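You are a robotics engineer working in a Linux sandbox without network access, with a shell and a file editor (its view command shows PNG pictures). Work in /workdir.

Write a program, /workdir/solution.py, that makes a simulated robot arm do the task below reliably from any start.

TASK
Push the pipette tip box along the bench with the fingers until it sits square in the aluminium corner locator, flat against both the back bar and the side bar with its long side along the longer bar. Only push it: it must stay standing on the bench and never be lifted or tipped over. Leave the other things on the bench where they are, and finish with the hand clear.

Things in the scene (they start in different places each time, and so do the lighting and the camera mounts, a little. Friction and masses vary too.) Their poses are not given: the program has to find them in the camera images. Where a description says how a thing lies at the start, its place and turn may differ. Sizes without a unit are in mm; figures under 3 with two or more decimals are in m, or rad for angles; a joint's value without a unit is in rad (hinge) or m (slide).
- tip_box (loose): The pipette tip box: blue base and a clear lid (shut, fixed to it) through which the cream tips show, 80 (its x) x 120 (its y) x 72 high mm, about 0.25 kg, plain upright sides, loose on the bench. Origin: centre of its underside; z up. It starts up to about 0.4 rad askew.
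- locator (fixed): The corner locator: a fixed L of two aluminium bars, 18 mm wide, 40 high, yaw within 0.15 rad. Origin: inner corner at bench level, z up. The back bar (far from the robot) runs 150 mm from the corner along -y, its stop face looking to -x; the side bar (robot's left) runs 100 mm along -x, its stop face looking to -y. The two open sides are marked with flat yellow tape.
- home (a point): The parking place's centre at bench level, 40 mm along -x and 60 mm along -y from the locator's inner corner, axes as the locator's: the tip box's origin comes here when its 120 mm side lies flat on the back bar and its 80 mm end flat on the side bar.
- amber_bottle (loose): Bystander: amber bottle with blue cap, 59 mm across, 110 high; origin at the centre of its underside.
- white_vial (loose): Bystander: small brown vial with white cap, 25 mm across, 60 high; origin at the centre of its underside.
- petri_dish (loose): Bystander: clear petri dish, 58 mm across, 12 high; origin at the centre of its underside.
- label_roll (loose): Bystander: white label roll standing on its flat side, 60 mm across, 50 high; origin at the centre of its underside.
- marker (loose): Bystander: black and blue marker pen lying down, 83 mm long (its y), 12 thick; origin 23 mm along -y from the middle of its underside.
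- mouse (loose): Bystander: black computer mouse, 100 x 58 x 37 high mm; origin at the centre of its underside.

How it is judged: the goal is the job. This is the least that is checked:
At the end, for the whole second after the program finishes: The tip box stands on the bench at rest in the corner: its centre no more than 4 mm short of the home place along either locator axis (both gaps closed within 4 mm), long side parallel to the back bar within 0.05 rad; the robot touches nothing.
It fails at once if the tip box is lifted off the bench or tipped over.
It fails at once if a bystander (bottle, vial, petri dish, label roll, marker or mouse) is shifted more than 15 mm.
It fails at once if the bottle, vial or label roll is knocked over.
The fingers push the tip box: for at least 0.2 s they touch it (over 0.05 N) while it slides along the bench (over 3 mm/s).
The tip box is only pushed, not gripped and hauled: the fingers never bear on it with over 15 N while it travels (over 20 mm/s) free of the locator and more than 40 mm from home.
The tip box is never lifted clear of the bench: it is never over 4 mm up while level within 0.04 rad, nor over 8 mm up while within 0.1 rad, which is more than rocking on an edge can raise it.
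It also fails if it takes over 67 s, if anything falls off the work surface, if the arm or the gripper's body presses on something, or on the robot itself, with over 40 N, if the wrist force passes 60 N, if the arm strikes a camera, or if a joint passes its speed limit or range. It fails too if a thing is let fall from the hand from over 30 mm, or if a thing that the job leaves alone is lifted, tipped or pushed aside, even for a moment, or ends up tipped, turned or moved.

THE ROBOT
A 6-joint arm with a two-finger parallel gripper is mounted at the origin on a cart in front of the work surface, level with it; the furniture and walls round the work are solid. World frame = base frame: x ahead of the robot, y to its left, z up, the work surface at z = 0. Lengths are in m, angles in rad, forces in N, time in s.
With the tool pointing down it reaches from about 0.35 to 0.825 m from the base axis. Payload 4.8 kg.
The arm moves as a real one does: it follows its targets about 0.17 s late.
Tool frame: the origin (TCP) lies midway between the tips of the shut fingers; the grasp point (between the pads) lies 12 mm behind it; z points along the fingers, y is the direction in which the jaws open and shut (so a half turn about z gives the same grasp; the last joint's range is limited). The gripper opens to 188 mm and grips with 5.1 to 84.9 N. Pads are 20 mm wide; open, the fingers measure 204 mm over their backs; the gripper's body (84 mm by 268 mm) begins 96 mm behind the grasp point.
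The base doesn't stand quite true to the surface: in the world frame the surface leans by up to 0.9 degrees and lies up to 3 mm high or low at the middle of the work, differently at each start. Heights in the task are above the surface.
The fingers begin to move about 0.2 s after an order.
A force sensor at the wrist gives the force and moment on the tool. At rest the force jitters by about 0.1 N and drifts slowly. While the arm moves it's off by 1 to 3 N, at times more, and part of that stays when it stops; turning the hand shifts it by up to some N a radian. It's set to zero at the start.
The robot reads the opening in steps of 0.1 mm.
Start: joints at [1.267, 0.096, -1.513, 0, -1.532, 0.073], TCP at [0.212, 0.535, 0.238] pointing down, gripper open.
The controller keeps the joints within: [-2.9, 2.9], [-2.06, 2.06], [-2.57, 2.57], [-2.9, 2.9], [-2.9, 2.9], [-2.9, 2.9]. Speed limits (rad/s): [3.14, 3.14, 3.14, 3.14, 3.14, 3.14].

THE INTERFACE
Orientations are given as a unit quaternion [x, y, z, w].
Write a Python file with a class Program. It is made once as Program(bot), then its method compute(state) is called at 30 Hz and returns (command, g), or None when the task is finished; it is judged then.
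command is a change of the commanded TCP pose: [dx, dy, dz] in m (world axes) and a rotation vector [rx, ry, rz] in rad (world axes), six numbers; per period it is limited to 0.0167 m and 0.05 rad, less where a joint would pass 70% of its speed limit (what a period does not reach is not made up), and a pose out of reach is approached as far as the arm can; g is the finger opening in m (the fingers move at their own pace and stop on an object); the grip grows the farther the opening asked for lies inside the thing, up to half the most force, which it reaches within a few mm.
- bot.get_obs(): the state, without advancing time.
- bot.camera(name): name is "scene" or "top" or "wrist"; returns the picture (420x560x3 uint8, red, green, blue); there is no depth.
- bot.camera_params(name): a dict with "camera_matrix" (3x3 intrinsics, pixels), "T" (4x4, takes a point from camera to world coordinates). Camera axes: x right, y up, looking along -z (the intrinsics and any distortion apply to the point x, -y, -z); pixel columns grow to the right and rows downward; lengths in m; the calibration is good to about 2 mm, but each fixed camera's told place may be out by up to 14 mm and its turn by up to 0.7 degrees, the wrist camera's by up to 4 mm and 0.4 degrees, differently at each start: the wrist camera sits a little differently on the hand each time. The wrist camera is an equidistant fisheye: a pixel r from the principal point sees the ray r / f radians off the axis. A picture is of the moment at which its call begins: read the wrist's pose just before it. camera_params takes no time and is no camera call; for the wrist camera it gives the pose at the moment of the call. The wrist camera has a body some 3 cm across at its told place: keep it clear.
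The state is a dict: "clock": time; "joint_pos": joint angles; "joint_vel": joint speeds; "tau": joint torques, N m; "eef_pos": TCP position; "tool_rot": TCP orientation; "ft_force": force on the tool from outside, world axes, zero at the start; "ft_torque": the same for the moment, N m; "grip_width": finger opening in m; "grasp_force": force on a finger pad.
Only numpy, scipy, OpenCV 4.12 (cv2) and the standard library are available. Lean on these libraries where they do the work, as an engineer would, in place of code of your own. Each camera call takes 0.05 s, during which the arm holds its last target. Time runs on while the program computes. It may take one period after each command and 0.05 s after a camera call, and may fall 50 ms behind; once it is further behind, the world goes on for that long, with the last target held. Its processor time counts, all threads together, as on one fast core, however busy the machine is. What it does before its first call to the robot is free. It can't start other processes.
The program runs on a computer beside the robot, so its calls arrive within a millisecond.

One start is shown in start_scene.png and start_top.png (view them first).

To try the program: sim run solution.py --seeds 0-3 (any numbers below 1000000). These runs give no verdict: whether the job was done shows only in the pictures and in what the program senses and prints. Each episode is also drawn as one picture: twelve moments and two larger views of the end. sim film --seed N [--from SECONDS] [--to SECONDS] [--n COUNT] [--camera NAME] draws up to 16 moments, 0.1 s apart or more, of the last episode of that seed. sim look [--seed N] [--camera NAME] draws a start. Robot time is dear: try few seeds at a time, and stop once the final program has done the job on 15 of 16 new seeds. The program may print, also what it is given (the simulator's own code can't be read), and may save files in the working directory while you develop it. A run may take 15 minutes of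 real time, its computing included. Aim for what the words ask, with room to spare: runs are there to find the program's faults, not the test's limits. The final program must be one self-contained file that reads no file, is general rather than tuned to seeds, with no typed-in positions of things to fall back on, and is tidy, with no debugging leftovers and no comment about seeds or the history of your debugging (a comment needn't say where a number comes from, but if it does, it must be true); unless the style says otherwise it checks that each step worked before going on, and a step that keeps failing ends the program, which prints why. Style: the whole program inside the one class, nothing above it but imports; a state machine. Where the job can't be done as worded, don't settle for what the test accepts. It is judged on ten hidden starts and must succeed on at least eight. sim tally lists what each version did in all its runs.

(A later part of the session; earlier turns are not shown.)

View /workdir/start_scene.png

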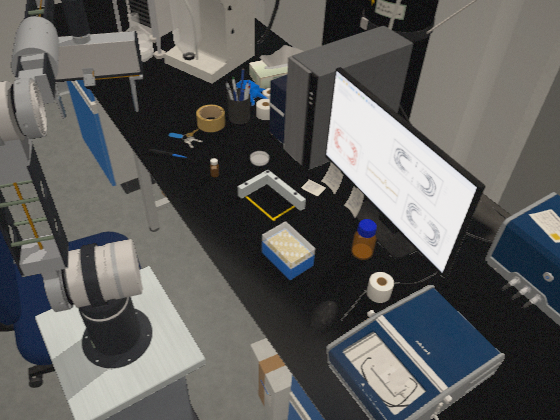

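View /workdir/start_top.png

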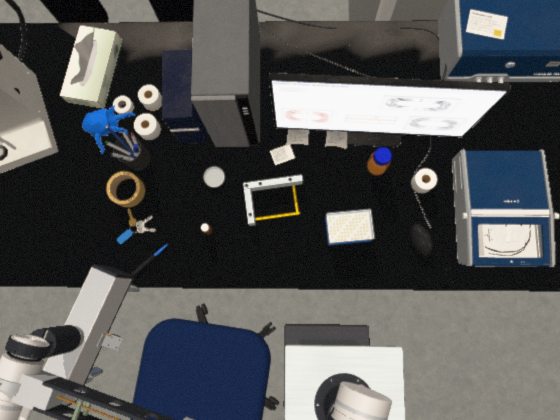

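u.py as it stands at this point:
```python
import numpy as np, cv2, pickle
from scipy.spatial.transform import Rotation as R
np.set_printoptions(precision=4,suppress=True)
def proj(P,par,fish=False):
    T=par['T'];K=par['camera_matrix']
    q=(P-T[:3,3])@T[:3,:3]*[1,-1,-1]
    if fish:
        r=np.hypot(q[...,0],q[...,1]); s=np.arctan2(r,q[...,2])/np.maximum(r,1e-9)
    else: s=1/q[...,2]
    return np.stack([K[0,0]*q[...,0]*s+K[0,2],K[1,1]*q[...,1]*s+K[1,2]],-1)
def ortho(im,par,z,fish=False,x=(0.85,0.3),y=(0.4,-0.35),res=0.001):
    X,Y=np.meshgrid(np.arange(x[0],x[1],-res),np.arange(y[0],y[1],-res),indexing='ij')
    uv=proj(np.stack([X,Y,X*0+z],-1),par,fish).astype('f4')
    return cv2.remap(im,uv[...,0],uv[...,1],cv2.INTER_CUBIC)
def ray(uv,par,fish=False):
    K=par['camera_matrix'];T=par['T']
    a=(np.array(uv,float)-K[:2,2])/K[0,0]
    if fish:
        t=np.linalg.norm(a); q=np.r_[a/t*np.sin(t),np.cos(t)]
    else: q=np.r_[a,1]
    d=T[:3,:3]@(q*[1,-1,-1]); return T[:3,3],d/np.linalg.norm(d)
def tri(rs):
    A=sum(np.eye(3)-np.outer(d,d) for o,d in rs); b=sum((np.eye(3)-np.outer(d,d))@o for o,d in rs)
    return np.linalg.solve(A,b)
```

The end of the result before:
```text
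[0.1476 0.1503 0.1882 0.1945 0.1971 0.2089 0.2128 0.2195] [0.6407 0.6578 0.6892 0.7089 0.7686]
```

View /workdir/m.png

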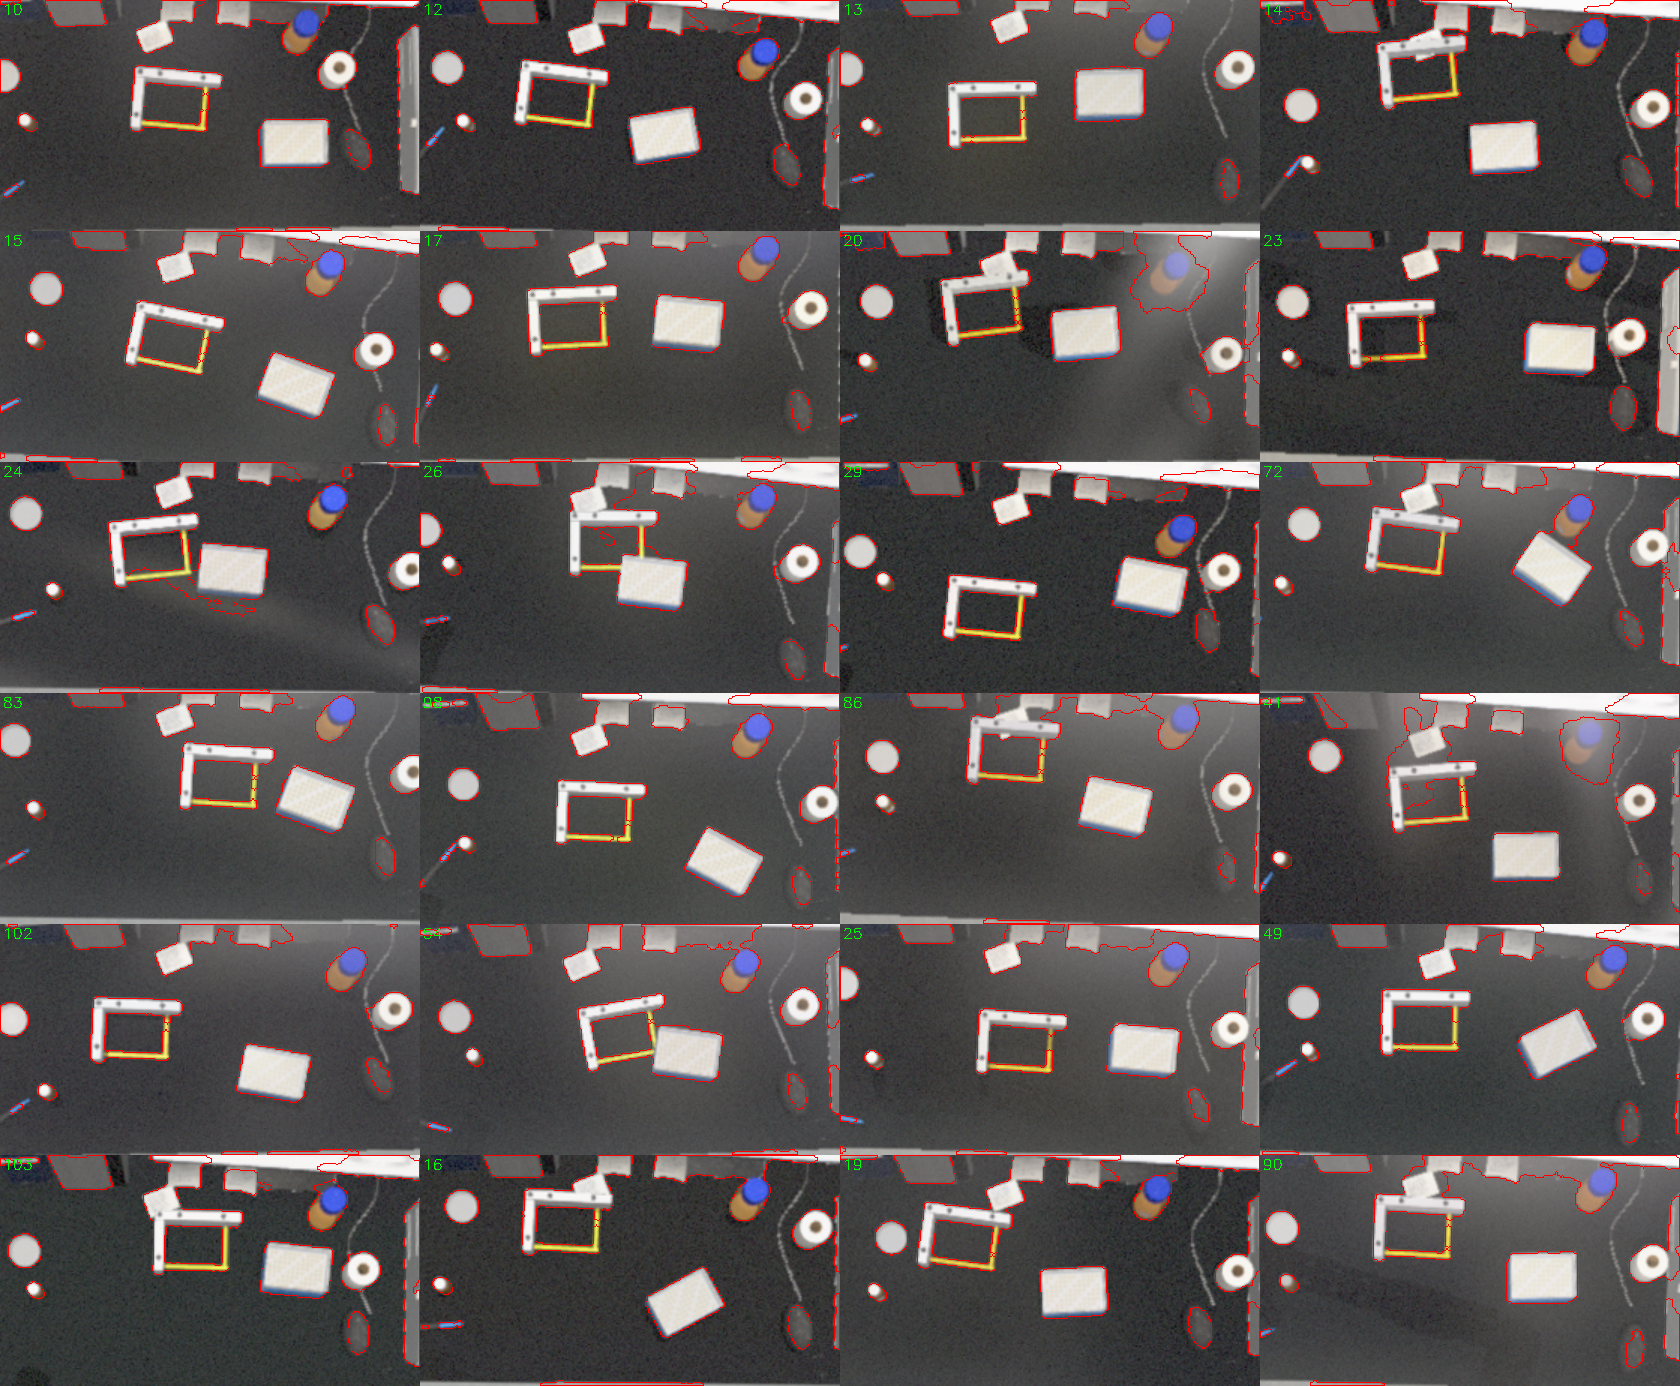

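```bash
cd /workdir; cat > solution.py <<'E'
from types import SimpleNamespace

import cv2
import numpy as np
from scipy.optimize import least_squares
from scipy.spatial.transform import Rotation


class Program:
    """Pushes the tip box into the corner locator.

    FIND -> SURVEY -> PLAN -> APPROACH -> PUSH -> RETREAT -> INSPECT -> PLAN ... -> PARK

    The top camera finds everything roughly and the wrist camera then measures box and locator.
    Each round makes one stroke, chosen from where the box is seen to be:
      carry  two fingers on the box's end steer it to just short of the corner;
      back   two fingers on its long side push it on to the back bar;
      side   two fingers on its end push it along the back bar on to the side bar;
      shove  one pad shifts it first, where the stroke that is due has no clear way.
    Every state is a generator that yields commands and returns the next state.
    A planar pose is (x, y, yaw); strokes are planned in the locator's frame.
    """

    # Things: solids are (low corner, high corner) in the thing's own frame.
    HALF = np.array([0.040, 0.060])
    HOME = np.array([-0.040, -0.060])
    SOLIDS = {
        "box": [((-0.040, -0.060, 0), (0.040, 0.060, 0.072))],
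        "locator": [((0, -0.150, 0), (0.018, 0.018, 0.040)), ((-0.100, 0, 0), (0, 0.018, 0.040))],
    }
    TAPE = [((-0.087, -0.127), (-0.081, 0)), ((-0.087, -0.127), (0, -0.121))]

    # Hand, in the tool frame.
    FINGER_HALF = np.array([0.010, 0.004])
    BODY = ((-0.042, -0.134, -0.200), (0.042, 0.134, -0.108))
    HAND_EXTREMES = np.array([(x, y, z) for x in (-0.042, 0.042) for y in (-0.134, 0.134) for z in (-0.2, -0.108)]
                             + [(0.097, y, -0.203) for y in (-0.012, 0.022)])
    MAX_OPENING = 0.188
    X_LIMIT = 0.705          # no part of the hand goes beyond this: the monitor and computer stand behind it

    # Motion.
    DT = 1 / 30
    HOVER = 0.140            # fingertip height that clears the tallest bystander
    TIP_HEIGHT = 0.022       # low enough not to tip the box, high enough for the finger shanks to miss its lid
    STANDOFF = 0.007         # finger to box while the hand comes down
    PUSH_SPEED = 0.050
    CREEP_SPEED = 0.006
    CREEP_ZONE = 0.004       # creeping starts this far before a bar is expected
    OVERTRAVEL = 0.008       # and is given up this far after
    SEAT_FORCE = 5.0
    JAM_FORCE = 10.0

    # Planning.
    STEP = 0.002
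    LANE_GAP = 0.015         # gap to the back bar that a carry aims for
    STOP_GAP = 0.010         # gap to the side bar at which a carry ends
    TURN_RADIUS = {"carry": 0.170, "back": 0.045, "shove": 0.300}
    GOOD_CLEARANCE = 0.006
    MIN_CLEARANCE = 0.002
    GAP_TOLERANCE = 0.002
    YAW_TOLERANCE = 0.02
    MAX_STROKES = 7
    MAX_RETRIES = 2
    LAST_STROKE_TIME = 56.0

    # Estimate: wrist camera shift and turn, bench height and lean, edge blur, locator, box.
    CAMERA, BENCH, BLUR = slice(0, 6), slice(6, 9), 9
    POSE = {"locator": slice(10, 13), "box": slice(13, 16)}
    SURVEY_SIGMA = np.array([.003] * 3 + [.005] * 3 + [.002, .01, .01, .4] + [.05, .05, .3] * 2)
    INSPECT_SIGMA = np.array([1e-4] * 6 + [5e-4, 1e-4, 1e-4, .1] + [.001, .001, .004, .05, .05, .3])

    def __init__(self, bot):
        self.bot = bot
        self.obs = None
        self.pos = self.rot = None       # where the hand has been told to be
        self.opening = self.MAX_OPENING
        self.est = np.zeros(16)
        self.work_centre = None
        self.bystanders = None           # discs (x, y, radius), world frame
        self.stroke = None
        self.strokes_made = 0
        self.seated = set()              # bars the box has been felt to bear on
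        self.retries = {}
        self.machine = self.run()

    def compute(self, state):
        self.obs = state
        return next(self.machine, None)

    # ------------------------------------------------------------------ states

    def run(self):
        self.pos = np.array(self.obs["eef_pos"])
        self.rot = Rotation.from_quat(self.obs["tool_rot"])
        state = self.state_find
        while state is not None:
            state = yield from state()

    def stop(self, why):
        print(f"Failed: {why}")
        return self.state_park

    def retry(self, why, state):
        self.retries[why] = self.retries.get(why, 0) + 1
        if self.retries[why] > self.MAX_RETRIES:
            return self.stop(why)
        print(f"Trying again: {why}")
        return state

    def state_find(self):
        """Find box, locator and bystanders in the top picture."""
        view = self.take_view("top")
        yield self.hold()
        centre, size = (0.55, 0.0), (0.6, 1.0)      # the arm's reach ahead of it
        locator, box = self.find_locator(view, centre, size), self.find_box(view, centre, size)
        if locator is None or box is None:
            return self.retry("box or locator not found in the top picture", self.state_find)
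        self.est[self.POSE["locator"]], self.est[self.POSE["box"]] = locator, box
        self.work_centre = (locator[:2] + box[:2]) / 2
        self.bystanders = self.find_bystanders(view) - np.r_[box[:2], 0]
        return self.state_survey

    def state_survey(self):
        """Measure box and locator from two hand headings, which also calibrates the wrist camera."""
        locator, box = self.pose("locator"), self.pose("box")
        middle = (box[:2] + self.to_world(locator, self.HOME)) / 2
        yield from self.move([max(locator[0], box[0] + 0.04) - 0.14, middle[1], self.HOVER + 0.04], self.down(0))
        views = [self.take_view("wrist")]
        locator = self.find_locator(views[0], locator[:2], (0.42, 0.42))
        box = self.find_box(views[0], box[:2], (0.3, 0.3))
        if locator is None or box is None:
            return self.retry("box or locator not found in the wrist picture", self.state_survey)
        self.est[self.POSE["locator"]], self.est[self.POSE["box"]] = locator, box
        yield from self.move([box[0], box[1] - 0.02, self.HOVER], self.down(np.pi / 2))
        views.append(self.take_view("wrist"))
        if not self.fit(views, self.SURVEY_SIGMA):
            return self.retry("the outlines of box and locator do not fit the pictures", self.state_survey)
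        if self.strokes_made == 0:
            self.bystanders += np.r_[self.pose("box")[:2], 0]
        return self.state_plan

    def state_plan(self):
        """Finish if the box is home; otherwise choose the next stroke."""
        yield self.hold()
        box = self.box_in_locator()
        gaps = self.HOME - box[:2]
        print(f"{self.obs['clock']:.1f} s: gaps {gaps[0] * 1e3:.1f} mm (back), {gaps[1] * 1e3:.1f} mm (side), "
              f"askew {box[2]:.3f} rad")
        if self.stroke_due(box) is None:
            print("Done: the box is home.")
            return self.state_park
        if self.strokes_made >= self.MAX_STROKES or self.obs["clock"] > self.LAST_STROKE_TIME:
            return self.stop("the box is not home and there are no strokes or no time left")
        self.stroke = self.choose_stroke(box)
        if self.stroke is None:
            return self.stop("no stroke has a clear way")
        return self.state_approach

    def state_approach(self):
        """Bring the fingers down beside the box."""
        pos, rot = self.stroke.positions[0], self.stroke.rotations[0]
        self.opening = self.stroke.opening
        self.strokes_made += 1
        yield from self.move([pos[0], pos[1], self.HOVER], rot)
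        for _ in range(60):
            if abs(self.obs["grip_width"] - self.opening) < 0.002:
                break
            yield self.hold()
        else:
            return self.retry("the fingers did not reach their opening", self.state_plan)
        if not (yield from self.move(pos, rot, speed=0.09, guarded=True)):
            yield from self.rise()
            return self.retry("the fingers met something on the way down", self.state_survey)
        return self.state_push

    def state_push(self):
        """Follow the stroke; one that ends on a bar creeps until the bar is felt."""
        stroke = self.stroke
        rest = self.obs["ft_force"].copy()
        sliding = np.zeros(3)
        end = stroke.travel[-1]
        creep_from = end - self.OVERTRAVEL - self.CREEP_ZONE if stroke.seats else end
        travel, speed, felt = 0.0, 0.0, False
        while travel < end:
            force = self.obs["ft_force"] - rest
            if travel < creep_from:
                sliding += 0.05 * (force - sliding)
            felt = stroke.seats and (sliding - force) @ stroke.direction > self.SEAT_FORCE
            if felt or np.linalg.norm(force) > self.JAM_FORCE:
                break
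            braking = self.CREEP_SPEED + 2.0 * max(creep_from - travel, 0)
            speed = min(speed + 0.1 * self.DT, braking, self.PUSH_SPEED)
            travel = min(travel + speed * self.DT, end)
            yield self.command(*self.stroke_pose(travel))
        if not felt and travel >= end:
            yield from self.wait(0.4)
        stroke.reached = travel
        self.seated = self.seated | {stroke.kind} if felt else set()
        return self.state_retreat

    def state_retreat(self):
        """Back off the box, then rise."""
        stroke = self.stroke
        box = [np.interp(stroke.reached, stroke.travel, column) for column in stroke.path.T]
        if stroke.seats:
            box[:2] = np.minimum(box[:2], self.HOME)
        locator = self.pose("locator")
        self.est[self.POSE["box"]] = np.r_[self.to_world(locator, box[:2]), locator[2] + box[2]]
        start = self.pos.copy()
        for share in np.linspace(0.25, 1, 4):
            yield self.command(start - share * self.STANDOFF * stroke.direction, self.rot)
        yield from self.wait(0.1)
        yield from self.rise()
        return self.state_inspect

    def state_inspect(self):
        """Measure where the stroke has left the box."""
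        view = self.take_view("wrist")
        yield self.hold()
        if not self.fit([view], self.INSPECT_SIGMA):
            return self.retry("the box is not where the stroke should have left it", self.state_survey)
        return self.state_plan

    def state_park(self):
        """Leave the hand well above the bench and back from the work."""
        if self.work_centre is not None:
            yield from self.move(self.pos + [-0.04, 0, 0.05], self.rot)
        return None

    # ------------------------------------------------------------------ motion

    @staticmethod
    def down(yaw, lean=0.0):
        """Fingers down, tool x at this yaw, and the hand leaning about tool x to the left."""
        return Rotation.from_euler("ZX", np.stack(np.broadcast_arrays(yaw, np.pi - lean), axis=-1))

    def overreach(self, pos, rot):
        """How far the hand would pass X_LIMIT at one pose or at each of several."""
        return pos[..., 0] + (rot.as_matrix()[..., 0, :] @ self.HAND_EXTREMES.T).max(axis=-1) - self.X_LIMIT

    def hold(self):
        return np.zeros(6), self.opening

    def wait(self, seconds):
        for _ in range(round(seconds / self.DT)):
            yield self.hold()

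    def command(self, pos, rot):
        change = np.r_[pos - self.pos, (rot * self.rot.inv()).as_rotvec()]
        self.pos, self.rot = pos, rot
        return change, self.opening

    def move(self, goal, rot, speed=0.22, guarded=False):
        """Go smoothly to a pose, inside X_LIMIT, and settle. False if a guarded move meets something."""
        start, start_rot, rest = self.pos, self.rot, self.obs["ft_force"].copy()
        shift, turn = np.asarray(goal) - start, (rot * start_rot.inv()).as_rotvec()
        duration = max(np.linalg.norm(shift) / speed, np.linalg.norm(turn) / 0.85, 0.4)
        for share in (1 - np.cos(np.linspace(0, np.pi, int(duration / self.DT) + 2)[1:])) / 2:
            if guarded and np.linalg.norm(self.obs["ft_force"] - rest) > self.JAM_FORCE:
                return False
            pos, rot = start + share * shift, Rotation.from_rotvec(share * turn) * start_rot
            if not guarded:
                pos[0] -= max(self.overreach(pos, rot), 0) * min(5 * share, 1)
            yield self.command(pos, rot)
        yield from self.wait(0.3)
        for _ in range(20):
            if np.abs(self.obs["joint_vel"]).max() < 0.006:
                break
            yield self.hold()
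        # Commands are changes, so starting the next move from the measured pose takes out any steady error.
        self.pos, self.rot = np.array(self.obs["eef_pos"]), Rotation.from_quat(self.obs["tool_rot"])
        return True

    def rise(self):
        yield from self.move([self.pos[0], self.pos[1], self.HOVER], self.rot, speed=0.15)

    def stroke_pose(self, travel):
        stroke = self.stroke
        pos = np.array([np.interp(travel, stroke.travel, column) for column in stroke.positions.T])
        return pos, self.down(np.interp(travel, stroke.travel, stroke.yaws), stroke.lean)

    # ------------------------------------------------------------------ planning

    @staticmethod
    def to_world(pose, point):
        """A planar point of the frame `pose` in the frame around it (arrays of either broadcast)."""
        pose, point = np.asarray(pose), np.asarray(point)
        c, s, x, y = np.cos(pose[..., 2]), np.sin(pose[..., 2]), point[..., 0], point[..., 1]
        return np.stack([pose[..., 0] + c * x - s * y, pose[..., 1] + s * x + c * y], axis=-1)

    @staticmethod
    def to_local(pose, point):
        c, s = np.cos(pose[..., 2]), np.sin(pose[..., 2])
        x, y = point[..., 0] - pose[..., 0], point[..., 1] - pose[..., 1]
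        return np.stack([c * x + s * y, c * y - s * x], axis=-1)

    def pose(self, name):
        return self.est[self.POSE[name]].copy()

    def box_in_locator(self):
        locator, box = self.pose("locator"), self.pose("box")
        return np.r_[self.to_local(locator, box[:2]), box[2] - locator[2]]

    def stroke_due(self, box):
        back_gap, side_gap = self.HOME - box[:2]
        if side_gap > 0.040:
            return "carry"
        if back_gap > self.GAP_TOLERANCE or abs(box[2]) > self.YAW_TOLERANCE or "back" not in self.seated:
            return "back"
        if side_gap > self.GAP_TOLERANCE or "side" not in self.seated:
            return "side"
        return None

    def choose_stroke(self, box):
        """The stroke that is due or, if its way is not clear, the shortest shove that clears it."""
        best = self.plan_stroke(box)
        best_score = min(best.clearance, self.GOOD_CLEARANCE)
        shoves = ((length, face, slant) for length in np.arange(0.02, 0.165, 0.01)
                  for face in (np.pi, np.pi / 2, -np.pi / 2, 0) for slant in (0, 0.12, -0.12))
        # A shove is less exact than a two-finger stroke, so it has to leave more room.
        for length, face, slant in shoves:
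            if best_score >= self.GOOD_CLEARANCE:
                break
            shove = self.plan_shove(box, face, slant, length)
            if shove.clearance > best_score:
                score = min(shove.clearance, self.plan_stroke(shove.path[-1]).clearance - 0.008)
                if score > best_score:
                    best, best_score = shove, score
        return best if best_score >= self.MIN_CLEARANCE else None

    def roll_out(self, box, heading, radius, wanted_yaw, arrived):
        """Box poses as it moves along `heading` (own frame), turning to wanted_yaw no tighter than radius."""
        path = [tuple(box)]
        while len(path) < 2 or not arrived(*path[-1], (len(path) - 1) * self.STEP) and len(path) < 300:
            x, y, yaw = path[-1]
            yaw += min(max(wanted_yaw(x, y) - yaw, -self.STEP / radius), self.STEP / radius)
            path.append((x + self.STEP * np.cos(yaw + heading), y + self.STEP * np.sin(yaw + heading), yaw))
        return np.array(path)

    def bar_points(self, index):
        """Points round one of the locator's bars, as discs of no radius."""
        (x0, y0, _), (x1, y1, _) = self.SOLIDS["locator"][index]
        return np.array([(x, y, 0) for x in np.linspace(x0, x1, round((x1 - x0) / 0.018) + 1)
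                         for y in np.linspace(y0, y1, round((y1 - y0) / 0.018) + 1)])

    def plan_stroke(self, box):
        kind = self.stroke_due(box)
        if kind == "carry":
            radius = self.TURN_RADIUS[kind]

            def wanted_yaw(x, y):
                error = x - (self.HOME[0] - self.LANE_GAP)
                room = max(self.HOME[1] - self.STOP_GAP - y, 0) / radius
                return np.sign(error) * min(abs(error) / 0.05, room, 0.45 if error > 0 else 0.2)

            def arrived(x, y, yaw, travel):
                return y + self.HALF @ np.abs([np.sin(yaw), np.cos(yaw)]) > -self.STOP_GAP

            path = self.roll_out(box, np.pi / 2, radius, wanted_yaw, arrived)
            return self.two_finger_stroke(kind, path, np.pi / 2, self.bar_points(0))
        if kind == "back":
            path = self.roll_out(box, 0, self.TURN_RADIUS[kind], lambda x, y: 0,
                                 lambda x, y, yaw, travel: x > self.HOME[0] + self.OVERTRAVEL)
            # Only the side bar's free end can catch the box, and a narrow miss is enough.
            tip = self.SOLIDS["locator"][1][0][0]
            bars = [(tip, 0, -0.004), (tip, 0.018, -0.004)] if box[0] + self.HALF[0] < tip + 0.005 else []
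            return self.two_finger_stroke(kind, path, 0, bars)
        # A slight slant keeps the box on the back bar while it slides along it.
        travel = np.arange(0, max(self.HOME[1] - box[1], 0) + self.OVERTRAVEL + self.STEP / 2, self.STEP)
        path = np.c_[box[0] + 0.1 * travel, box[1] + travel, 0 * travel]
        return self.two_finger_stroke("side", path, np.pi / 2, [])

    def two_finger_stroke(self, kind, path, face, bars):
        """Both fingers' edges push; on the box's end the hand leans back as far as X_LIMIT asks."""
        direction = np.array([np.cos(face), np.sin(face)])
        contact = -direction * (np.abs(direction) @ self.HALF + self.FINGER_HALF[0])
        opening, leans = (0.080, [0]) if kind == "back" else (0.050, np.arange(0, 0.5, 0.08))
        for lean in leans:
            stroke = self.make_stroke(kind, path, direction, contact, face, opening, lean, bars)
            if stroke.in_reach:
                break
        return stroke

    def plan_shove(self, box, face, slant, length):
        """The open jaws straddle the box and one pad pushes; they open as far as X_LIMIT asks."""
        path = self.roll_out(box, face + slant, self.TURN_RADIUS["shove"], lambda x, y: 0,
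                             lambda x, y, yaw, travel: travel >= length)
        direction = np.array([np.cos(face), np.sin(face)])
        depth = np.abs(direction) @ self.HALF
        hand_yaw = np.pi / 2 if abs(direction[0]) > 0.5 else 0
        bars = np.vstack([self.bar_points(0), self.bar_points(1)])
        for opening in np.linspace(2 * depth + 0.026, self.MAX_OPENING, 5):
            contact = direction * (opening / 2 - depth)
            stroke = self.make_stroke("shove", path, direction, contact, hand_yaw, opening, 0, bars)
            if stroke.in_reach:
                break
        return stroke

    def make_stroke(self, kind, path, direction, contact, hand_yaw, opening, lean, bars):
        """The hand's poses for a path of the box, given the hand's place in the box's frame, and their clearance."""
        locator = self.pose("locator")
        hand = np.c_[self.to_world(path, contact), path[:, 2] + hand_yaw]
        hand = np.vstack([np.r_[self.to_world(path[0], contact - self.STANDOFF * direction), hand[0, 2]], hand])
        path = np.vstack([path[0], path])
        travel = np.r_[0, self.STANDOFF + self.STEP * np.arange(len(path) - 1)]

        xy, yaws = self.to_world(locator, hand[:, :2]), locator[2] + hand[:, 2]
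        height = self.TIP_HEIGHT + np.sin(lean) * (opening / 2 - 0.008)
        positions, rotations = np.c_[xy, self.bench_height(xy, self.est) + height], self.down(yaws, lean)
        in_reach = self.overreach(positions, rotations).max() <= 0

        discs = np.c_[self.to_local(locator, self.bystanders[:, :2]), self.bystanders[:, 2]]
        discs = np.vstack([discs, np.reshape(bars, (-1, 3))])
        # What the box starts close to only counts if the box comes closer still.
        gaps = self.gaps(path, self.HALF, discs)
        clearance = gaps[gaps < gaps[0] - 0.001].min(initial=1.0)
        for side in (-1, 1):
            finger = np.c_[self.to_world(hand, (0, side * (opening / 2 + self.FINGER_HALF[1]))), hand[:, 2]]
            clearance = min(clearance, self.gaps(finger, self.FINGER_HALF, discs).min(initial=1.0))
        final_direction = np.r_[self.to_world((0, 0, locator[2] + path[-1, 2]), direction), 0]
        return SimpleNamespace(kind=kind, seats=kind in ("back", "side"), path=path, travel=travel, reached=0.0,
                               positions=positions, rotations=rotations, yaws=yaws, lean=lean, opening=opening,
                               direction=final_direction, in_reach=in_reach,
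                               clearance=clearance if in_reach else -1.0)

    def gaps(self, poses, half, discs):
        """Signed distance from a rectangle at each pose to each disc."""
        outside = np.abs(self.to_local(poses[:, None], discs[None, :, :2])) - half
        return np.linalg.norm(np.maximum(outside, 0), axis=-1) + np.minimum(outside.max(axis=-1), 0) - discs[:, 2]

    # ------------------------------------------------------------------ cameras

    def take_view(self, name):
        obs, params = self.bot.get_obs(), self.bot.camera_params(name)
        return SimpleNamespace(image=self.bot.camera(name).astype(np.float32), fisheye=name == "wrist", obs=obs,
                               K=np.array(params["camera_matrix"]), T=np.array(params["T"]))

    def project(self, view, points, est):
        """Pixels of world points; the wrist camera's pose is corrected by the estimate."""
        local = (points - view.T[:3, 3]) @ view.T[:3, :3]
        if view.fisheye:
            local = (local - est[self.CAMERA][:3]) @ cv2.Rodrigues(est[self.CAMERA][3:])[0]
        xy, depth = local[..., :2] * (1, -1), -local[..., 2:]
        if view.fisheye:
            radius = np.linalg.norm(xy, axis=-1, keepdims=True) + 1e-12
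            xy = xy * np.arctan2(radius, depth) / radius
        else:
            xy = xy / depth
        return xy * np.diag(view.K)[:2] + view.K[:2, 2]

    def bench_height(self, xy, est):
        return est[self.BENCH][0] + (xy - self.work_centre) @ est[self.BENCH][1:]

    def place(self, name, points, est):
        """World points of a thing that stands on the leaning bench."""
        xy, height = self.to_world(est[self.POSE[name]], points[:, :2]), points[:, 2:]
        return np.c_[xy - height * est[self.BENCH][1:], self.bench_height(xy, est) + height[:, 0]]

    # ------------------------------------------------------------------ finding things by their shape

    def match(self, view, layers, centre, size, yaws, reach, cell=0.003):
        """Best planar pose and score of a shape in the picture resampled on to level planes.

        A layer is (feature picture, height, inside(x, y)); it scores the feature's mean inside the shape
        less its mean in a band around it. `reach` is the shape's largest distance from its origin.
        """
        axes = [c + np.arange(-s / 2, s / 2, cell) for c, s in zip(centre, size)]
        grid = np.stack(np.meshgrid(*axes, indexing="ij"), axis=-1)
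        planes = []
        for feature, height, _ in layers:
            pixels = self.project(view, np.dstack([grid, np.full(grid.shape[:2], height)]), self.est)
            planes.append(cv2.remap(feature, pixels.astype(np.float32), None, cv2.INTER_LINEAR))
        count = int(reach / cell) + 7
        offsets = np.stack(np.mgrid[-count:count + 1, -count:count + 1], axis=-1) * cell
        best_score, best = -np.inf, None
        for yaw in yaws:
            local = self.to_local(np.array([0, 0, yaw]), offsets)
            score = 0
            for plane, (_, _, inside) in zip(planes, layers):
                shape = inside(local[..., 0], local[..., 1]).astype(np.uint8)
                distance = cv2.distanceTransform(1 - shape, cv2.DIST_L2, 3)
                band = (distance > 1.5) & (distance < 6.5)
                score = score + cv2.filter2D(plane, -1, shape / shape.sum() - band / band.sum())
            index = np.unravel_index(score.argmax(), score.shape)
            if score[index] > best_score:
                best_score, best = score[index], np.r_[grid[index], yaw]
        return best, best_score

    @staticmethod
    def in_rectangles(rectangles):
        return lambda x, y: np.any([(x >= low[0]) & (x < high[0]) & (y >= low[1]) & (y < high[1])
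                                    for low, high in rectangles], axis=0)

    @staticmethod
    def whiteness(view):
        return np.clip(view.image.min(axis=2) / 130, 0, 1)

    def find_box(self, view, centre, size):
        layers = [(self.whiteness(view), 0.072, self.in_rectangles(self.SOLIDS["box"]))]
        pose, score = self.match(view, layers, centre, size, np.arange(-0.6, 0.61, 0.06), 0.075)
        return pose if score > 0.4 else None

    def find_locator(self, view, centre, size):
        yellowness = np.clip((view.image[..., :2].min(axis=2) - view.image[..., 2]) / 100, 0, 1)
        layers = [(self.whiteness(view), 0.040, self.in_rectangles(self.SOLIDS["locator"])),
                  (yellowness, 0.0, self.in_rectangles(self.TAPE))]
        pose, score = self.match(view, layers, centre, size, np.arange(-0.2, 0.21, 0.04), 0.155)
        return pose if score > 0.7 else None

    def find_bystanders(self, view):
        """Discs (x, y, radius) that cover the bottle, label roll, vial and mouse, where these are near the work."""
        def ring(inner, outer):
            return lambda x, y: (np.hypot(x, y) >= inner) & (np.hypot(x, y) < outer)

        blueness = np.clip((view.image[..., 2] - view.image[..., :2].max(axis=2)) / 100, 0, 1)
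        grey = cv2.medianBlur(view.image.max(axis=2).astype(np.uint8), 3)
        lighter = grey.astype(np.float32) - cv2.medianBlur(grey, 51)
        bright = cv2.dilate(cv2.morphologyEx(np.uint8(lighter > 60), cv2.MORPH_OPEN, np.ones((3, 3))), np.ones((3, 3)))
        dull = np.clip(lighter / 15, -0.3, 1) * (1 - bright)
        box, side_bar = self.pose("box")[:2], self.pose("locator")[:2]
        kinds = [  # layer, where to look, yaws, least score, offsets of the discs along x, their radius
            ((blueness, 0.110, ring(0, 0.022)), box, [0], 0.4, [0], 0.030),
            ((self.whiteness(view), 0.050, ring(0.013, 0.030)), box, [0], 0.6, [0], 0.030),
            ((self.whiteness(view), 0.060, ring(0, 0.012)), side_bar, [0], 0.6, [0], 0.013),
            ((dull, 0.020, lambda x, y: np.hypot(x / 0.046, y / 0.025) < 1), box, np.arange(0, np.pi, 0.2), 0.45,
             [-0.021, 0, 0.021], 0.029),
        ]
        discs = []
        for layer, centre, yaws, least, offsets, radius in kinds:
            pose, score = self.match(view, [layer], centre, (0.4, 0.56), yaws, 0.05)
            if score > least:
                discs += [np.r_[self.to_world(pose, (offset, 0)), radius] for offset in offsets]
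        return np.reshape(discs, (-1, 3))

    # ------------------------------------------------------------------ fitting outlines

    @staticmethod
    def edges(solid, spacing):
        """For each edge of a solid: points along it, its axis and its two faces' summed normals."""
        bounds = np.array(solid, float)
        for axis in range(3):
            across = [(axis + 1) % 3, (axis + 2) % 3]
            along = np.linspace(*bounds[:, axis], int(np.ptp(bounds[:, axis]) / spacing) + 2)
            for sides in ((0, 0), (0, 1), (1, 0), (1, 1)):
                points, outward = np.zeros((len(along), 3)), np.zeros(3)
                points[:, axis], points[:, across] = along, bounds[sides, across]
                outward[across] = 2 * np.array(sides) - 1
                yield points, axis, outward

    def cover(self, view, solid, to_world, margin):
        """The part of the picture that a solid covers, widened by a margin in pixels."""
        points = np.vstack([points for points, _, _ in self.edges(solid, 0.02)])
        hull = cv2.convexHull(self.project(view, to_world(points), self.est).round().astype(np.int32))
        mask = cv2.fillConvexPoly(np.zeros(view.image.shape[:2], np.uint8), hull, 1)
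        return cv2.polylines(mask, [hull], True, 1, 2 * margin)

    def hand_cover(self, view):
        rot, half = Rotation.from_quat(view.obs["tool_rot"]), view.obs["grip_width"] / 2
        solids = [((-0.042, y, -0.11), (0.042, y + 0.067, -0.108)) for y in np.arange(-0.134, 0.1, 0.067)]
        solids += [((-0.042, y, -0.2), (0.042, y + 0.067, -0.11)) for y in np.arange(-0.134, 0.1, 0.067)]
        for side in (-1, 1):
            solids += [((-0.010, side * half, -0.062), (0.010, side * (half + 0.008), 0)),
                       ((-0.015, side * half, -0.108), (0.015, side * (half + 0.014), -0.060)),
                       ((-0.015, side * half, -0.108), (0.015, side * (half + 0.06), -0.1))]
        return np.any([self.cover(view, solid, lambda p: rot.apply(p) + view.obs["eef_pos"], 8)
                       for solid in solids], axis=0)

    def measure_outline(self, view, name, solid, hidden, search):
        """Points on a solid's expected outline, the bright-to-dark edge pixels found near them, the outline's
        normals, and the number of points that should have been visible."""
        eye = np.r_[self.to_local(self.pose(name), view.T[:2, 3]), view.T[2, 3]]
        points, along, outward = [], [], []
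        for edge, axis, normals in self.edges(solid, 0.004):
            if np.count_nonzero((eye - edge[0]) * normals > 0) == 1:
                points += list(edge[1:-1])
                along += [np.eye(3)[axis]] * (len(edge) - 2)
                outward += [normals] * (len(edge) - 2)
        points = np.array(points)
        pixels, ahead, outside = (self.project(view, self.place(name, points + 0.001 * np.array(step), self.est),
                                               self.est) for step in (0, along, outward))
        normals = (ahead - pixels)[:, ::-1] * (1, -1)
        normals *= (np.sign(np.sum(normals * (outside - pixels), axis=1)) / np.linalg.norm(normals, axis=1))[:, None]
        visible = cv2.remap(np.uint8(~hidden), pixels[None].astype(np.float32), None, cv2.INTER_NEAREST)[0] > 0
        visible &= np.all((pixels > 6) & (pixels < np.array(hidden.shape[::-1]) - 7), axis=1)

        # In the blue channel both the bench and the yellow tape are dark.
        offsets = np.arange(-search - 3, search + 3.25, 0.5)
        samples = (pixels[:, None] + offsets[:, None] * normals[:, None]).astype(np.float32)
        profile = cv2.remap(view.image[..., 2].copy(), samples, None, cv2.INTER_LINEAR, None, cv2.BORDER_REPLICATE)
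        inner, outer = profile[:, 3:-9], profile[:, 9:-3]
        contrast = (inner - outer) / (inner + outer + 20)
        window = contrast.argmax(axis=1)[:, None] + np.arange(1, 11)
        drop = np.maximum(np.take_along_axis(-np.diff(profile), window, axis=1), 0) ** 2 + 1e-6
        offset = np.sum(drop * (offsets[window] + 0.25), axis=1) / drop.sum(axis=1)
        found = visible & (contrast.max(axis=1) > 0.18)
        return points[found], (pixels + offset[:, None] * normals)[found], normals[found], visible.sum()

    def measure_outlines(self, view, hand, search):
        solids = [(name, solid) for name, parts in self.SOLIDS.items() for solid in parts]
        covers = [self.cover(view, solid, lambda p, name=name: self.place(name, p, self.est), 4)
                  for name, solid in solids]
        for index, (name, solid) in enumerate(solids):
            hidden = hand | np.any(covers[:index] + covers[index + 1:], axis=0)
            yield (view, name, *self.measure_outline(view, name, solid, hidden, search))

    def fit(self, views, sigma):
        """Refine the estimate until the outlines lie on the pictures' edges. False, and no change, if they do not."""
        prior, hands = self.est.copy(), [self.hand_cover(view) for view in views]

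        def misses(est):
            return [np.sum((self.project(view, self.place(name, points, est), est) - pixels) * normals, axis=1)
                    + est[self.BLUR] for view, name, points, pixels, normals, _ in outlines]

        def residuals(change):
            return np.concatenate(misses(prior + change * sigma) + [0.5 * change])

        for search in (16, 8, 3, 2):
            outlines = [outline for view, hand in zip(views, hands)
                        for outline in self.measure_outlines(view, hand, search)]
            result = least_squares(residuals, (self.est - prior) / sigma, loss="soft_l1" if search > 3 else "cauchy",
                                   f_scale=0.7, x_scale="jac", ftol=1e-3, max_nfev=15)
            self.est = prior + result.x * sigma
        hits, expected = dict.fromkeys(self.SOLIDS, 0), dict.fromkeys(self.SOLIDS, 0)
        for (_, name, *_, count), miss in zip(outlines, misses(self.est)):
            hits[name] += np.count_nonzero(np.abs(miss) < 1.2)
            expected[name] += count
        good = hits["box"] >= 25 and all(hits[name] >= 0.6 * expected[name] - 5 for name in hits)
        if not good:
            self.est = prior
        return good
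E
cat > t1.py <<'E'
from u import *
import time
from solution import Program
from types import SimpleNamespace as NS
def view(d,c): return NS(image=d[c][0].astype('f4'),fisheye=c=='wrist',obs=d['st'],K=d[c][1]['camera_matrix'],T=d[c][1]['T'])
def draw(P,v):
    im=cv2.resize(v.image[...,::-1].astype('u1'),None,fx=2,fy=2,interpolation=cv2.INTER_CUBIC)
    h=P.hand_cover(v); im[cv2.resize(np.uint8(h),None,fx=2,fy=2,interpolation=0)>0,1]//=2
    ms=[]
    for _,n,pts,px,nr,c in P.measure_outlines(v,h,2):
        q=P.project(v,P.place(n,pts,P.est),P.est); m=np.sum((q-px)*nr,1)+P.est[9]; ms.append((n,c,int((abs(m)<1.2).sum()),round(float(np.std(m)),2) if len(m) else 0))
        for a,e in zip(q,m): cv2.circle(im,tuple((a*2+.5).round().astype(int)),1,(0,255,0) if abs(e)<.6 else (0,0,255),-1)
    print(ms); return im
if __name__=='__main__':
  o=[]
  for f in ('w2635','w2902'):
    r=pickle.load(open(f'd/{f}.pkl','rb'));P=Program(None)
    t=time.process_time();v=view(r[0],'top');l=P.find_locator(v,(.55,0),(.6,1));b=P.find_box(v,(.55,0),(.6,1));P.est[10:]=np.r_[l,b];P.work_centre=(l+b)[:2]/2;print(P.find_bystanders(v),l,b,time.process_time()-t)
    v=view(r[3],'wrist');t=time.process_time();l=P.find_locator(v,l[:2],(.42,.42));b=P.find_box(v,b[:2],(.3,.3));print(l,b,time.process_time()-t);P.est[10:]=np.r_[l,b]
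    e0=P.est.copy()
    for ids in ((3,1),(3,1,2,4),(3,2)):
        P.est=e0.copy();vs=[view(r[i],'wrist') for i in ids];t=time.process_time();print(P.fit(vs,P.SURVEY_SIGMA),P.est,time.process_time()-t)
    o.append(np.hstack([draw(P,x) for x in vs]))
    for i in (1,2,3,4):
        e=P.est.copy();print(P.fit([view(r[i],'wrist')],P.INSPECT_SIGMA),P.box_in_locator(),P.est[10:]);P.est=e
  cv2.imwrite('m.png',np.vstack(o))
E
python3 t1.py
```

View /workdir/m.png

```text
[[ 0.662  -0.117   0.03  ]
 [ 0.689   0.174   0.03  ]
 [ 0.5     0.405   0.013 ]
 [ 0.3714 -0.2352  0.029 ]
 [ 0.392  -0.231   0.029 ]
 [ 0.4126 -0.2268  0.029 ]] [ 0.619  0.262 -0.12 ] [ 0.526  0.007 -0.36 ] 0.45980468100000005
[ 0.604  0.259 -0.12 ] [ 0.517  0.007 -0.3  ] 0.1521016609999999
True [ 0.0002  0.0017 -0.0003 -0.0003  0.0033  0.0007  0.0003  0.0015  0.0003
  0.0323  0.6048  0.2596 -0.1164  0.5171  0.0071 -0.3216] 0.25397291600000016
True [ 0.0005  0.0014  0.0001  0.0001  0.0052 -0.0054  0.0001  0.0052  0.0025
  0.1297  0.6058  0.2592 -0.1234  0.5163  0.0065 -0.3282] 1.889043183
True [ 0.0009  0.0011 -0.0002  0.0005  0.0042  0.0009  0.0002  0.0094  0.0004
  0.1342  0.6049  0.2595 -0.118   0.5173  0.0061 -0.3204] 0.5031707019999994
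[('box', np.int64(136), 136, 0.26), ('locator', np.int64(94), 94, 0.23), ('locator', np.int64(62), 62, 0.19)]
[('box', np.int64(93), 93, 0.23), ('locator', np.int64(58), 55, 0.41), ('locator', np.int64(0), 0, 0)]
True [-0.0578 -0.2613 -0.203 ] [ 0.6055  0.2595 -0.1166  0.5176  0.0068 -0.3196]
True [-0.0568 -0.2625 -0.2031] [ 0.6048  0.26   -0.1188  0.5173  0.0062 -0.3219]
True [-0.0573 -0.2617 -0.2019] [ 0.6049  0.2594 -0.1176  0.5173  0.0063 -0.3195]
True [-0.058  -0.2613 -0.2034] [ 0.6052  0.2598 -0.1181  0.5168  0.0072 -0.3215]
[[ 0.674  -0.138   0.03  ]
 [ 0.665   0.189   0.03  ]
 [ 0.479   0.426   0.013 ]
 [ 0.3624 -0.2112  0.029 ]
 [ 0.383  -0.207   0.029 ]
 [ 0.4036 -0.2028  0.029 ]] [0.541 0.292 0.16 ] [0.508 0.013 0.12 ] 0.4385989849999996
[0.55 0.28 0.16] [0.523 0.001 0.12 ] 0.13610097900000007
True [ 0.0035  0.0009 -0.0013  0.     -0.      0.0002  0.0006 -0.0169 -0.0083
 -0.103   0.5514  0.2749  0.1452  0.5224 -0.005   0.1439] 0.3115734520000002
True [ 0.0034  0.0012 -0.0012 -0.0013  0.0016 -0.0121  0.0005 -0.0144 -0.006
 -0.0823  0.553   0.2742  0.1333  0.5207 -0.0055  0.1327] 1.8079993070000002
True [ 0.0049  0.0015 -0.0011 -0.0041  0.0024  0.0006  0.0006 -0.0171 -0.0053
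 -0.0427  0.5507  0.2745  0.145   0.522  -0.0058  0.1448] 0.5296901609999995
[('box', np.int64(136), 135, 0.28), ('locator', np.int64(94), 93, 0.3), ('locator', np.int64(62), 62, 0.23)]
[('box', np.int64(91), 91, 0.37), ('locator', np.int64(46), 46, 0.37), ('locator', np.int64(0), 0, 0)]
True [-0.0697 -0.2733 -0.0053] [ 0.552   0.2742  0.1453  0.5226 -0.0063  0.14  ]
True [-0.0685 -0.2735  0.0002] [ 0.5505  0.2747  0.1437  0.5219 -0.0058  0.1439]
True [-0.069  -0.273  -0.0003] [ 0.5508  0.2744  0.145   0.522  -0.0057  0.1447]
True [-0.0694 -0.2702 -0.0044] [ 0.5512  0.2739  0.1463  0.5219 -0.0034  0.1418]
```

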